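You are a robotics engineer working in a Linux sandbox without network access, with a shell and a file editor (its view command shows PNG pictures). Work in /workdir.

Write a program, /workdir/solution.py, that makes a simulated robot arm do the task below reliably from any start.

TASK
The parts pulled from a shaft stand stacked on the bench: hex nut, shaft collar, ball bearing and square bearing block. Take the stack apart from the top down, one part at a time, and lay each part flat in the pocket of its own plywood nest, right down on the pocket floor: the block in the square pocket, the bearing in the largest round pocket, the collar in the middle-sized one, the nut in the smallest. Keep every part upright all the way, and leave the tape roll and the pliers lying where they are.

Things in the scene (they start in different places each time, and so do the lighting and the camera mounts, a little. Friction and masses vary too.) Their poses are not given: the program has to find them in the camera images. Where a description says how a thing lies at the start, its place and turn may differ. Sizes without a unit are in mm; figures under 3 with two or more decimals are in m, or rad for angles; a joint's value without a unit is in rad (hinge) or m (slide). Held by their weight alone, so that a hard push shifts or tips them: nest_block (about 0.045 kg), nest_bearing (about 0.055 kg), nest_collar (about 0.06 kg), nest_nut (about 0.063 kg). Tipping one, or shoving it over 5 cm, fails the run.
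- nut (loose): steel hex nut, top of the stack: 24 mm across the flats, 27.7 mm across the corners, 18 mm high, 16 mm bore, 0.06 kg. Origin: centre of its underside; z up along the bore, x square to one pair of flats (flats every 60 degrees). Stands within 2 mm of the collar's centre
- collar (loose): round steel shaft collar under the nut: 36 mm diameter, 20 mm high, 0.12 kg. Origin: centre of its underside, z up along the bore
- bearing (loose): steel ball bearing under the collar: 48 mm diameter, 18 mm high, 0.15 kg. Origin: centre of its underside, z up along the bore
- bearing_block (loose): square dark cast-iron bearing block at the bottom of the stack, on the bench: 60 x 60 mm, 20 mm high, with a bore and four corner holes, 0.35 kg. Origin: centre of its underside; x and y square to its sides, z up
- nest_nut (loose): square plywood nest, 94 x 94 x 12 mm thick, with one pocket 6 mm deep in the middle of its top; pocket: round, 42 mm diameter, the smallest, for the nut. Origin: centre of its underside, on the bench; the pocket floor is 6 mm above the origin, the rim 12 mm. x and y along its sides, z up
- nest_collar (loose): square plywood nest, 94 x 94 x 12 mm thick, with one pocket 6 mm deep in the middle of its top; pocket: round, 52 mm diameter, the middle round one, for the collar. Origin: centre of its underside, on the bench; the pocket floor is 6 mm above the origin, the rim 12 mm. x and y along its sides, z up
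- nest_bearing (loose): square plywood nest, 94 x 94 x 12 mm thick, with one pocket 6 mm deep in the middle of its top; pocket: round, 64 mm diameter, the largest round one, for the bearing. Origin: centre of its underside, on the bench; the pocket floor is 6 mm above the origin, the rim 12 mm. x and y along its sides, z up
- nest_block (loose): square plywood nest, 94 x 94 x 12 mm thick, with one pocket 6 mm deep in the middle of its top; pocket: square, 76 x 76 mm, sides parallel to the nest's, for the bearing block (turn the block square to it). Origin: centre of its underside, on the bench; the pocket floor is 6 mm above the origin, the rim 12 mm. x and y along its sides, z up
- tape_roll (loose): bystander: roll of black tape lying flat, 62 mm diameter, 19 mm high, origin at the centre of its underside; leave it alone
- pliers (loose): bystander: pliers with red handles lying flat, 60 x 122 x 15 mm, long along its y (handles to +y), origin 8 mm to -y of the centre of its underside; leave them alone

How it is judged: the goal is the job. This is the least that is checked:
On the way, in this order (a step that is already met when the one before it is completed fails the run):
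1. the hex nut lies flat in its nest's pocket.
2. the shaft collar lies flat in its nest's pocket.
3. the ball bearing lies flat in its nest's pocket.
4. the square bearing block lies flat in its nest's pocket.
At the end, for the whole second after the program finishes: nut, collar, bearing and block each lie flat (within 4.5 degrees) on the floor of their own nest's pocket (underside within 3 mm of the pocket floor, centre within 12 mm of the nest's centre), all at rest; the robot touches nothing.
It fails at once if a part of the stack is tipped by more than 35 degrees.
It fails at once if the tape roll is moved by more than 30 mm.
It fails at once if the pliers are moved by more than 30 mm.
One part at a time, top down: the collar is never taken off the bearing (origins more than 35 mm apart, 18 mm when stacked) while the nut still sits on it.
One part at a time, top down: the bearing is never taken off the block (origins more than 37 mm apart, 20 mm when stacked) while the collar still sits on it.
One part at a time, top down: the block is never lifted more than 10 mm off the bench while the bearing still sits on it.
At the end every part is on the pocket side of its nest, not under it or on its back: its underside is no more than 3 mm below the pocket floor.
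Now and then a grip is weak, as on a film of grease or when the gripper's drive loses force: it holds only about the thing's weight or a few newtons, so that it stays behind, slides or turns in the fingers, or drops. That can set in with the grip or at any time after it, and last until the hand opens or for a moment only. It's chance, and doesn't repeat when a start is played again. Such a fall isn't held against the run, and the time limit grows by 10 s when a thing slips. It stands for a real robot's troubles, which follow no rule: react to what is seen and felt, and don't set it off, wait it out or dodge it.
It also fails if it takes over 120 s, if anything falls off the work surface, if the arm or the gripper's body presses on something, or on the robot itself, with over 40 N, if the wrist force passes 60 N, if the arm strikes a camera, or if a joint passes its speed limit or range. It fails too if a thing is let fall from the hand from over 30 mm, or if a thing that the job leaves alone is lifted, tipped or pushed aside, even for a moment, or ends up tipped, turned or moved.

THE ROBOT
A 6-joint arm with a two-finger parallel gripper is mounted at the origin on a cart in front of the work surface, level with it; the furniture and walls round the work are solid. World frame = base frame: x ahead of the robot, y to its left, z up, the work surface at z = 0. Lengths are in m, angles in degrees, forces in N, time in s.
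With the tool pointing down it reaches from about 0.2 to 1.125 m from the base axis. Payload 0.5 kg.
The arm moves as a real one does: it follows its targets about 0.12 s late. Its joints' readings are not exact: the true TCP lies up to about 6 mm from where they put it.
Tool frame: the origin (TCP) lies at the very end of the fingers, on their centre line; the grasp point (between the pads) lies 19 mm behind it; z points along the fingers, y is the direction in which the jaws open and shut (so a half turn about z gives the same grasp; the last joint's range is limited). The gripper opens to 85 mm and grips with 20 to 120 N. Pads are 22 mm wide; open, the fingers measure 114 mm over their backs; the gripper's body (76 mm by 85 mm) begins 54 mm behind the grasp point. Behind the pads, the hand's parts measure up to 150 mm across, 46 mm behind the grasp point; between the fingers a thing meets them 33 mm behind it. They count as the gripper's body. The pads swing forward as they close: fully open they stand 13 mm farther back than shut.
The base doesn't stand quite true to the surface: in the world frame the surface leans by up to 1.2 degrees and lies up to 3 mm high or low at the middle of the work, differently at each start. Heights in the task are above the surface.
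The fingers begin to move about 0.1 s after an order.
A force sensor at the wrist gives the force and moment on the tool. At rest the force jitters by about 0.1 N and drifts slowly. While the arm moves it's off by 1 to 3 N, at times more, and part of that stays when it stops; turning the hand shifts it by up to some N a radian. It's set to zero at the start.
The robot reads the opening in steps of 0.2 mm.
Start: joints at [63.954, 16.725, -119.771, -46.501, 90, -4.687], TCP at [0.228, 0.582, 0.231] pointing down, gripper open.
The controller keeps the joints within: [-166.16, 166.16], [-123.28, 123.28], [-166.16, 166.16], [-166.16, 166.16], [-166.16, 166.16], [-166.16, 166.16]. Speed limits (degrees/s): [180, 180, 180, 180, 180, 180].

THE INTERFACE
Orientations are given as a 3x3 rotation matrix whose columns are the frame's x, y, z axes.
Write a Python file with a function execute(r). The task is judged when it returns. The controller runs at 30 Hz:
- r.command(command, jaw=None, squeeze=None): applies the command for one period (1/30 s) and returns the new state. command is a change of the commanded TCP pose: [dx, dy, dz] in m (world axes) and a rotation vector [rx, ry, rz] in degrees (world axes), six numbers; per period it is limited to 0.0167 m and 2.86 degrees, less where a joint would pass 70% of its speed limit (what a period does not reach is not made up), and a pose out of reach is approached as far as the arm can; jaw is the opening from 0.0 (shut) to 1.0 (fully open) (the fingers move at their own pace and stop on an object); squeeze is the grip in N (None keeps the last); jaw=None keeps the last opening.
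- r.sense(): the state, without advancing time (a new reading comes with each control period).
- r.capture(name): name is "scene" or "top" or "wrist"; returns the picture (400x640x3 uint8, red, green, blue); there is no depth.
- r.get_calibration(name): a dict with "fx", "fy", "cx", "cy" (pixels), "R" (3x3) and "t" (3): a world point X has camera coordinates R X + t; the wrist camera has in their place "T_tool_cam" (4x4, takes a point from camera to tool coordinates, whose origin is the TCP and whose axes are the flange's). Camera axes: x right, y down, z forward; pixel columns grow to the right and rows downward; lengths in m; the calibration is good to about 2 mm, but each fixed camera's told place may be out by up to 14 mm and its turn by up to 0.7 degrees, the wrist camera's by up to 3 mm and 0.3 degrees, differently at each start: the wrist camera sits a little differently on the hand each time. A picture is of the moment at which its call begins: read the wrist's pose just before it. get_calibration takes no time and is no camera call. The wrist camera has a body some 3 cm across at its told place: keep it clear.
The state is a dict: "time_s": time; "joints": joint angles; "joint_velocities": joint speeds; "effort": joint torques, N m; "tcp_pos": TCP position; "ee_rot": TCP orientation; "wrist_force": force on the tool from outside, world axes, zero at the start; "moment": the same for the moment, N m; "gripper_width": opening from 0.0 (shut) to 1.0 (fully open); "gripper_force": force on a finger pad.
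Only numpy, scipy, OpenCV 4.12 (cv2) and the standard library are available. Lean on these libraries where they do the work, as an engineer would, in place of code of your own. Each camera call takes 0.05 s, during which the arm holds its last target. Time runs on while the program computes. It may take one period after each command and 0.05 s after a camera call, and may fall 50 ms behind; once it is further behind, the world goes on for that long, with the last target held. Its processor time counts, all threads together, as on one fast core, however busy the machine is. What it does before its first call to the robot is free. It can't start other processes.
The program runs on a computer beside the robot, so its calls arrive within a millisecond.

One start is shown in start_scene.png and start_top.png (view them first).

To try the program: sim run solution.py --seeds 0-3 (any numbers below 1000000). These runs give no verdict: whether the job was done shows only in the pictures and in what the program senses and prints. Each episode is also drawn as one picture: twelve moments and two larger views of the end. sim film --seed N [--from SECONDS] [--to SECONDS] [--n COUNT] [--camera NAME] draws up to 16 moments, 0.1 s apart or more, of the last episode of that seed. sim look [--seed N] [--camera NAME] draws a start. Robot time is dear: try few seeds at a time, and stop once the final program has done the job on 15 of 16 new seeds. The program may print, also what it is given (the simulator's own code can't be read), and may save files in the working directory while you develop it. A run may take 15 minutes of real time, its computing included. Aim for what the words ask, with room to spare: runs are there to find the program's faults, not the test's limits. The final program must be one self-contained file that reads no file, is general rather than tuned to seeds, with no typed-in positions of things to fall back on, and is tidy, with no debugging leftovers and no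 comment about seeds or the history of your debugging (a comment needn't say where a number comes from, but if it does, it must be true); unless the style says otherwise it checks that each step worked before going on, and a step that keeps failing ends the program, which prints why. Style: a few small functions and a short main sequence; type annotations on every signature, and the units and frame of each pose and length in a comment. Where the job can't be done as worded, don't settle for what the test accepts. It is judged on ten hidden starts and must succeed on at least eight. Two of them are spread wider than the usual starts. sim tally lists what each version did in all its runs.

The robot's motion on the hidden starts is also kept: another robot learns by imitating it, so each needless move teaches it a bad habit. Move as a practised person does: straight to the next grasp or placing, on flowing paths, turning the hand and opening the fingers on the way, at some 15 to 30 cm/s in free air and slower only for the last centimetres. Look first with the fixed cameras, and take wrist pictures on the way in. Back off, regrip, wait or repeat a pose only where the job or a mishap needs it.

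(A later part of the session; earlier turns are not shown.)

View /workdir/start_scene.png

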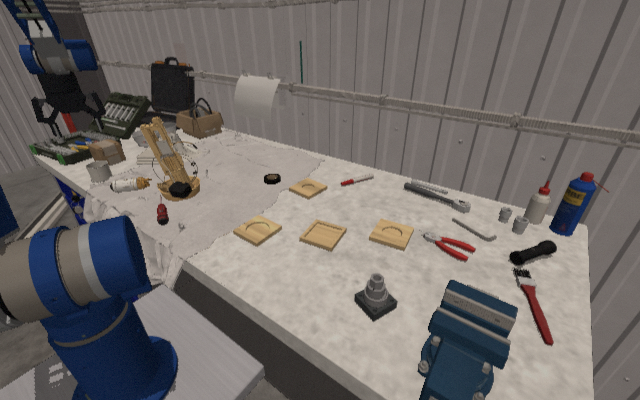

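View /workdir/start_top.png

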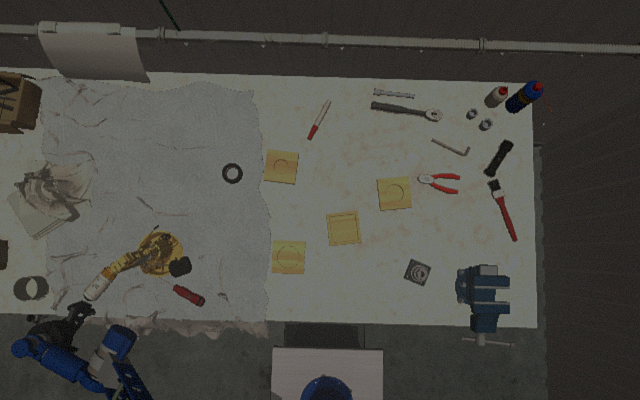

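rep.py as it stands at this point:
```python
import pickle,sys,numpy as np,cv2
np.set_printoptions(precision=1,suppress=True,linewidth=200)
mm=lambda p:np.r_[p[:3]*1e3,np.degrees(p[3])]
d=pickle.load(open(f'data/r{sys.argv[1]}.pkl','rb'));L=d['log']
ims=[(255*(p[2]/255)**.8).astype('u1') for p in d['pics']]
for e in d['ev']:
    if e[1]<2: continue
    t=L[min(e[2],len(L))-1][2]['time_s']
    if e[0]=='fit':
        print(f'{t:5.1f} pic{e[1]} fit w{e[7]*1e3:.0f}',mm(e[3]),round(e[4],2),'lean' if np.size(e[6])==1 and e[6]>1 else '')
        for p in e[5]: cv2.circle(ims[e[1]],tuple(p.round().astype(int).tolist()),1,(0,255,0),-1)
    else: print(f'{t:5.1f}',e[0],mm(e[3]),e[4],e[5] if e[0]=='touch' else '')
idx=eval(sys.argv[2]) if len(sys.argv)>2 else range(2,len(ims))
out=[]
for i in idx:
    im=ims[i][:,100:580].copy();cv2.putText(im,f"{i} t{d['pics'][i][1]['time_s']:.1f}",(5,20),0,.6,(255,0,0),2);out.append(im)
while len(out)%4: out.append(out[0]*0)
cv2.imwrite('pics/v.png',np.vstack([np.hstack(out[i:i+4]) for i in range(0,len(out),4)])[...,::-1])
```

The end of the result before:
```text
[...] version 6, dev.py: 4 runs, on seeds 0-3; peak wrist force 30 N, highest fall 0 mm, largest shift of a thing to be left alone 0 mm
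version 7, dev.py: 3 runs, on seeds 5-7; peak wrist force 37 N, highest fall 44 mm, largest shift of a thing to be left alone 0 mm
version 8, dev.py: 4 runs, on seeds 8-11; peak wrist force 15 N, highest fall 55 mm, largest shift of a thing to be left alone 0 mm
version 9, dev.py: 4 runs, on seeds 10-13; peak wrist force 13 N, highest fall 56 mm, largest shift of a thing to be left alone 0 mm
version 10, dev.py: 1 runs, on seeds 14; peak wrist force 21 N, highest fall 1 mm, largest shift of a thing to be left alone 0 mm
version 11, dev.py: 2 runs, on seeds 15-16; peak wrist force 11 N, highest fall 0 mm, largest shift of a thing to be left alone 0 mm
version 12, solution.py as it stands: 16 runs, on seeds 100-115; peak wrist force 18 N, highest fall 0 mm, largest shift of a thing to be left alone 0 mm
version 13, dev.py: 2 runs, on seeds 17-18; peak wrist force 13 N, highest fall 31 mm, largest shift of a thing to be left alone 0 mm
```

```bash
cd /workdir && sed -n 290,432p solution.py
```

```bash
cd /workdir && python3 rep.py 17 | tail -30; python3 - <<'E'
import pickle
for s in (17,18):
    d=pickle.load(open(f'data/r{s}.pkl','rb'));print(len(d['pics']))
E
```

View /workdir/pics/v.png

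```text

def variants(pose: Array, rises: Iterable[float], turns: Iterable[float] = (0.0,)) -> list[Array]:
    """A pose raised by each of some heights (m) and turned by each of some angles (rad)."""
    return [pose + [0, 0, rise, turn] for rise, turn in product(rises, turns)]


def all_turns(shape: Shape) -> Array:
    """Angles (rad) that between them cover every look of a shape."""
    if not shape.sides:
        return np.zeros(1)
    return np.arange(0, 2 * np.pi / shape.sides, 0.1 if shape is BLOCK else 0.15)


def pad_edges(opening: float) -> Edges:
    """The edges of the two finger pads at an opening (m), in the tool frame."""
    lines = [((0.0107, 0.0013, -0.003), (0.0107, 0.0013, -0.030)),  # rubber against metal
             ((0.005, 0, 0), (-0.006, 0, 0)),  # tip, along the gripping face
             ((-0.0107, 0, -0.005), (-0.0107, 0, -0.018)),  # far side
             ((0.0086, 0.001, 0), (0.0086, 0.005, 0))]  # tip, towards the camera
    tip = -tip_setback(opening) - 0.0012  # the tip as seen lies a little behind the tip as felt
    one = np.array(lines) + [0, opening / 2, tip]
    first, last = np.vstack([one, one * [1, -1, 1]]).transpose(1, 0, 2)
    tangents = (last - first) / np.linalg.norm(last - first, axis=1, keepdims=True)
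    return np.linspace(first, last, 8).reshape(-1, 3), np.tile(tangents, (8, 1))


def wrist_mount(r: Any) -> Array:
    """The wrist camera's pose in the tool frame (4x4, m), corrected by where it sees the pads."""
    lens, edges = r.get_calibration("wrist"), pad_edges(r.sense()["gripper_width"] * STROKE)
    mount = np.array(lens["T_tool_cam"], float)
    view = View(r.capture("wrist"), lens, mount)
    shift, score = slide(view, edge_field(view, view.tones), edges, np.zeros(4), 0.005)
    shift = refine(view, view.tones, edges, shift, np.array([0.003, 0.003, 0.003, 0.004]))
    if score > 0.4 and np.abs(shift[:3]).max() < 0.006:
        mount[:3, 3] -= shift[:3]
    return mount


def find_squares(view: View, channel: Array, shape: Shape, count: int) -> list[Array]:
    """World poses of the `count` squares of a shape's size that stand out best in a channel of
    the top picture, in which a rise of 1 over the surroundings counts as full contrast."""
    step, border = 0.003, 22  # m per cell of a map of the bench; cells round it that hold no centre
    cells = grid(0.57, step) + [0.55, 0, shape.height]
    plan = cv2.GaussianBlur(sample(channel, view.project(cells)), (0, 0), 0.7)
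    cells, size = cells[border:-border, border:-border], len(plan) - 2 * border
    points, tangents = outline(4, shape.width, 0.0, 24)
    near_corner = np.abs((points * tangents).sum(axis=1)) > shape.width / 6
    points, outward = points[near_corner], np.cross(tangents, [0, 0, 1])[near_corner]
    yaws, scores = np.radians(np.arange(-45, 45, 6)), []
    for yaw in yaws:
        inner, outer = (np.rint(placed(np.r_[0, 0, 0, yaw], points + gap * outward) / step)
                        .astype(int) + border for gap in (-0.004, 0.007))
        steps = np.minimum([plan[i:i + size, j:j + size] - plan[k:k + size, m:m + size]
                            for (i, j, _), (k, m, _) in zip(inner, outer)], 1)
        scores.append(steps.mean(axis=0) - steps.std(axis=0))
    best, poses = np.max(scores, axis=0), []
    for _ in range(count):
        cell = np.unravel_index(best.argmax(), best.shape)
        if best[cell] < 0.3:
            raise GiveUp(f"the top camera shows {len(poses)} of {count}: {shape.name}")
        poses.append(np.r_[cells[cell][:2], 0, yaws[np.argmax([s[cell] for s in scores])]])
        best[np.linalg.norm(cells - cells[cell], axis=2) < shape.width] = 0
    return poses


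def pocket_score(view: View, channel: Array, nest: Array, part: Shape) -> float:
    """How dark a line the rim of a part's pocket makes, if the nest at a world pose has one."""
    shifts = grid(0.003, 0.001).reshape(-1, 1, 3)
    rings = (outline(4 if part is BLOCK else 0, part.pocket + change, NEST.height)[0] + shifts
             for change in (-0.008, -0.001, 0.006))
    inner, rim, outer = (sample(channel, view.project(placed(nest, ring))) for ring in rings)
    return float(((inner + outer) / 2 - rim).mean(axis=1).max())


def survey(r: Any) -> Layout:
    """Find the stack and the four nests in the top picture, to about 3 cm."""
    lens = r.get_calibration("top")
    camera = np.linalg.inv(np.vstack([np.c_[lens["R"], lens["t"]], [0, 0, 0, 1]]))
    view = View(r.capture("top"), lens, camera)
    red, green, blue = cv2.split(np.log(view.rgb + 0.005) / 2.2)
    brightest = np.maximum(np.maximum(red, green), blue)
    coloured = np.abs(cv2.blur(red - blue, (5, 5)))
    dark_grey = -(brightest + 2 * np.maximum(coloured - 0.2, 0)) / 0.5
    block, = find_squares(view, dark_grey, BLOCK, 1)
    warm = (red + green) / 2
    nests = [locate(view, NEST, [nest], 0.003)[0]
             for nest in find_squares(view, (warm - blue) / 0.35, NEST, len(PARTS))]
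    scores = [[pocket_score(view, warm, nest, part) for nest in nests] for part in PARTS]
    order = linear_sum_assignment(scores, maximize=True)[1]
    return Layout({part: block + LEVEL[part] * UP for part in PARTS},
                  {part: nests[k] for part, k in zip(PARTS, order)}, set(PARTS))


# ------------------------------------------------------------------------------------ motion

class Arm:
    """Moves the hand by smooth strokes that add up where they overlap, so that paths flow."""

    def __init__(self, r: Any) -> None:
        self.r, self.mount = r, wrist_mount(r)
        self.state = r.sense()
        self.target = self.pose()  # the pose commanded so far
        self.plan = np.zeros((0, 4))  # its change in each coming period
        self.jaw = STROKE  # m, commanded opening
        self.held: Shape | None = None
        self.forces: deque[float] = deque([0.0], maxlen=12)  # N, latest upward wrist forces

    def pose(self) -> Array:
        """The hand's measured pose."""
        axis = self.state["ee_rot"][:, 0]
        return np.r_[self.state["tcp_pos"], np.arctan2(axis[Y], axis[X])]

    def opening(self) -> float:
        """The measured opening (m)."""
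        return self.state["gripper_width"] * STROKE

    def goal(self) -> Array:
        """The pose at which the plan ends."""
        return self.target + self.plan.sum(axis=0)

    def shift(self, change: Array, speed: float = FAST, delay: int = 0) -> int:
        """Plan a change of pose at a top speed (m/s) after `delay` periods; return its end."""
        cruise = max(np.linalg.norm(change[:3]) / speed, abs(change[YAW]) / TURN, 0.05)
        ramp = min(RAMP, np.sqrt(cruise * RAMP))
        count, delay = int(np.ceil((max(cruise, ramp) + ramp) * RATE)), max(delay, 0)
        times = (np.arange(count) + 0.5) / RATE
        pace = np.sin(np.pi / 2 * np.minimum(np.minimum(times, times[::-1]) / ramp, 1)) ** 2
        self.plan = np.pad(self.plan, ((0, max(delay + count - len(self.plan), 0)), (0, 0)))
        self.plan[delay:delay + count] += np.outer(pace / pace.sum(), change)
        return delay + count

    def rise(self, z: float) -> int:
        """Plan to go up to world z (m), if that is higher; return the periods that it takes."""
        gap = z - self.goal()[Z]
        return self.shift(gap * UP) if gap > 0.002 else 0

    def brake(self) -> None:
        """Replace the plan by a short, smooth stop that goes no further down."""
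        speed = np.maximum(self.plan[:1].sum(axis=0), [-np.inf, -np.inf, 0, -np.inf])
        self.plan = np.linspace(1, 0, 7)[1:, None] * speed
        self.plan[:2, Z] += np.clip(self.pose()[Z] - self.target[Z], 0, 0.016) / 2

    def step(self) -> None:
```

```text
  3.2 pic2 fit w24 [472.9  54.7  59.7  90.6] 0.72 
  4.2 pic3 fit w60 [471.3  58.2   0.3  37.6] 0.76 
  4.2 pic3 fit w24 [472.1  55.1  58.3  89.9] 0.83 
  4.7 touch [472.8  55.9  69.4  -0.1] False None
  5.4 recover [469.9  54.3  82.4  -0.2] nut 
  6.0 pic4 fit w24 [467.9  55.3  58.3  89.7] 0.85 
  6.6 pic5 fit w60 [471.2  58.3   0.3  37.5] 0.76 
  6.6 pic5 fit w24 [467.9  55.3  58.2  89.9] 0.82 
  7.1 touch [467.2  55.3  68.   -0.2] False None
  7.8 recover [466.4  54.6  84.    0.2] nut 
  8.5 pic6 fit w24 [464.5  55.2  58.2  90.1] 0.79 
  9.0 pic7 fit w60 [471.2  58.2   0.2  37.5] 0.72 
  9.0 pic7 fit w24 [464.5  55.2  58.2  90. ] 0.81 
  9.6 touch [463.9  55.2  67.9   0.1] False None
 11.4 pic8 fit w94 [653.5 -80.1  -3.    3.7] 0.73 
 12.7 touch [653.6 -80.3  13.9   0. ] True nut
 13.3 pic9 fit w94 [653.5 -79.8  -2.8   3.8] 0.71 
 13.3 pic9 fit w24 [653.9 -80.6   3.2  89.7] 0.91 
 14.7 pic10 fit w60 [471.1  58.3   0.2  37.5] 0.79 
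 14.7 pic10 fit w36 [471.6  56.8  38.   37.5] 0.77 
 15.3 touch [470.8  57.6  46.6   0.1] False None
 16.4 recover [480.1  -9.1  68.8   0.2] collar 
 17.1 pic11 fit w36 [475.5  53.   38.   37.5] 0.4 
 17.1 pic11 fit w36 [468.7 -53.   -4.8   0. ] 0.3 
 17.1 pic11 fit w36 [466.4 -56.9 -14.4   0. ] 0.36 
 17.1 pic11 fit w36 [462.9 -55.2 -11.8  -0. ] 0.43 lean
 18.3 pic12 fit w36 [478.2  57.2  38.   37.5] 0.58 
 18.3 pic12 fit w36 [473.  -51.7   3.8   0. ] 0.43 
 18.3 pic12 fit w36 [464.8 -51.7  -5.3  -0. ] 0.37 
 18.3 pic12 fit w36 [470.4 -51.3   1.6  -0. ] 0.46 lean
13
27
```

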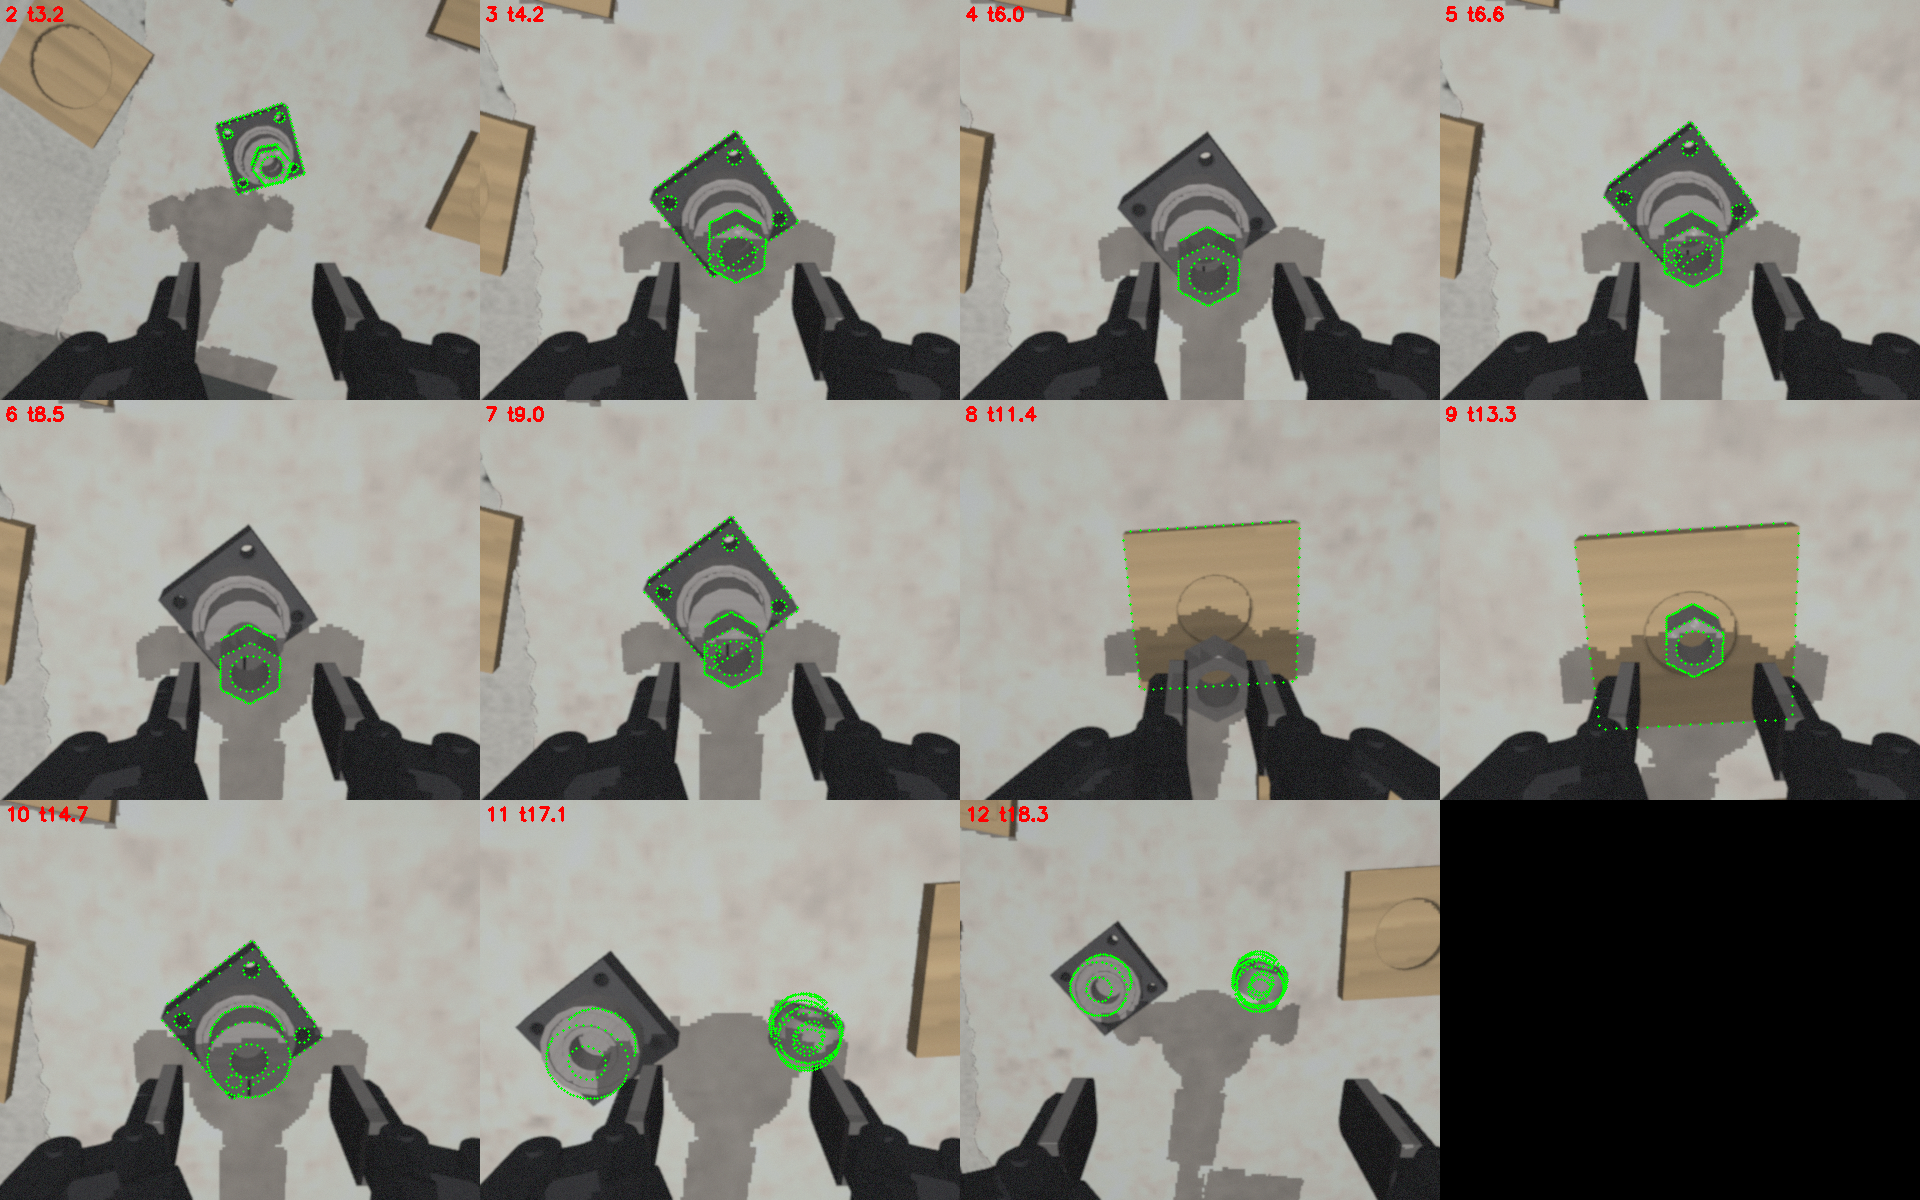

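```bash
cd /workdir && python3 - <<'E'
import pickle,cv2,numpy as np
d=pickle.load(open('data/r17.pkl','rb'))
a=d['pics'][11][2][160:300,350:500];b=d['pics'][12][2][110:250,325:475]
cv2.imwrite('pics/v2.png',cv2.resize(np.hstack([a,b]),None,fx=4,fy=4,interpolation=cv2.INTER_CUBIC)[...,::-1])
E
python3 rep.py 18 "range(19,27)" | tail -30
```

View /workdir/pics/v2.png

View /workdir/pics/v.png

```text
 27.9 pic17 fit w48 [426.5  54.4   2.8   0. ] 0.87 
 27.9 pic17 fit w48 [426.5  54.4   2.8   0. ] 0.87 lean
 28.6 touch [425.1  54.1   9.3  34.1] False None
 29.4 recover [423.4  54.   32.   34.1] bearing 
 30.0 pic18 fit w48 [424.8  54.9   3.5   0. ] 0.83 
 30.0 pic18 fit w48 [424.8  54.9   3.5  -0. ] 0.83 
 30.0 pic18 fit w48 [424.8  54.9   3.5  -0. ] 0.83 lean
 30.0 pic18 fit w94 [432.7  56.6  -2.8 -16.6] 0.98 
 30.0 pic18 fit w48 [424.8  54.8   3.3   0. ] 0.83 
 30.9 pic19 fit w48 [424.6  54.9   2.7   0. ] 0.86 
 30.9 pic19 fit w48 [424.6  54.9   2.7   0. ] 0.86 lean
 31.6 touch [423.3  54.8   9.3  34.1] False None
 32.5 pic20 fit w94 [431.3  56.5  -2.  -16.8] 0.63 
 33.5 touch [431.2  56.5  10.1  34.1] True bearing
 34.0 pic21 fit w94 [431.   56.5  -1.3 -16.8] 0.6 
 34.0 pic21 fit w48 [432.5  57.    4.6 124.1] 0.87 
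 35.3 pic22 fit w60 [610.  112.    0.5 -30. ] 0.77 
 35.3 pic22 fit w60 [610.  112.    0.5 -30. ] 0.77 
 36.0 touch [609.5 111.9   4.7  60. ] False None
 37.8 recover [ 573.2 -108.8   54.7   92.6] block 
 38.5 pic23 fit w60 [580.   82.    0.5 -30. ] 0.0 
 38.5 pic23 fit w60 [571.6 -94.2  12.    3.3] 0.82 
 38.5 pic23 fit w60 [571.6 -94.2  12.    3.2] 0.82 
 38.5 pic23 fit w60 [571.6 -94.2  12.    3.2] 0.82 lean
 38.5 pic23 fit w94 [ 564.4 -131.5   -1.3    4.5] 0.78 
 39.9 pic24 fit w60 [571.5 -94.1  11.1   3.1] 0.81 
 39.9 pic24 fit w60 [571.5 -94.1  11.1   3.1] 0.81 lean
 40.8 touch [569.8 -94.   15.2  93.1] False None
 41.9 pic25 fit w94 [ 552.5 -134.3   -4.4    4.4] 0.0 
 42.7 pic26 fit w94 [ 564.5 -131.6   -0.8    4.5] 0.49
```

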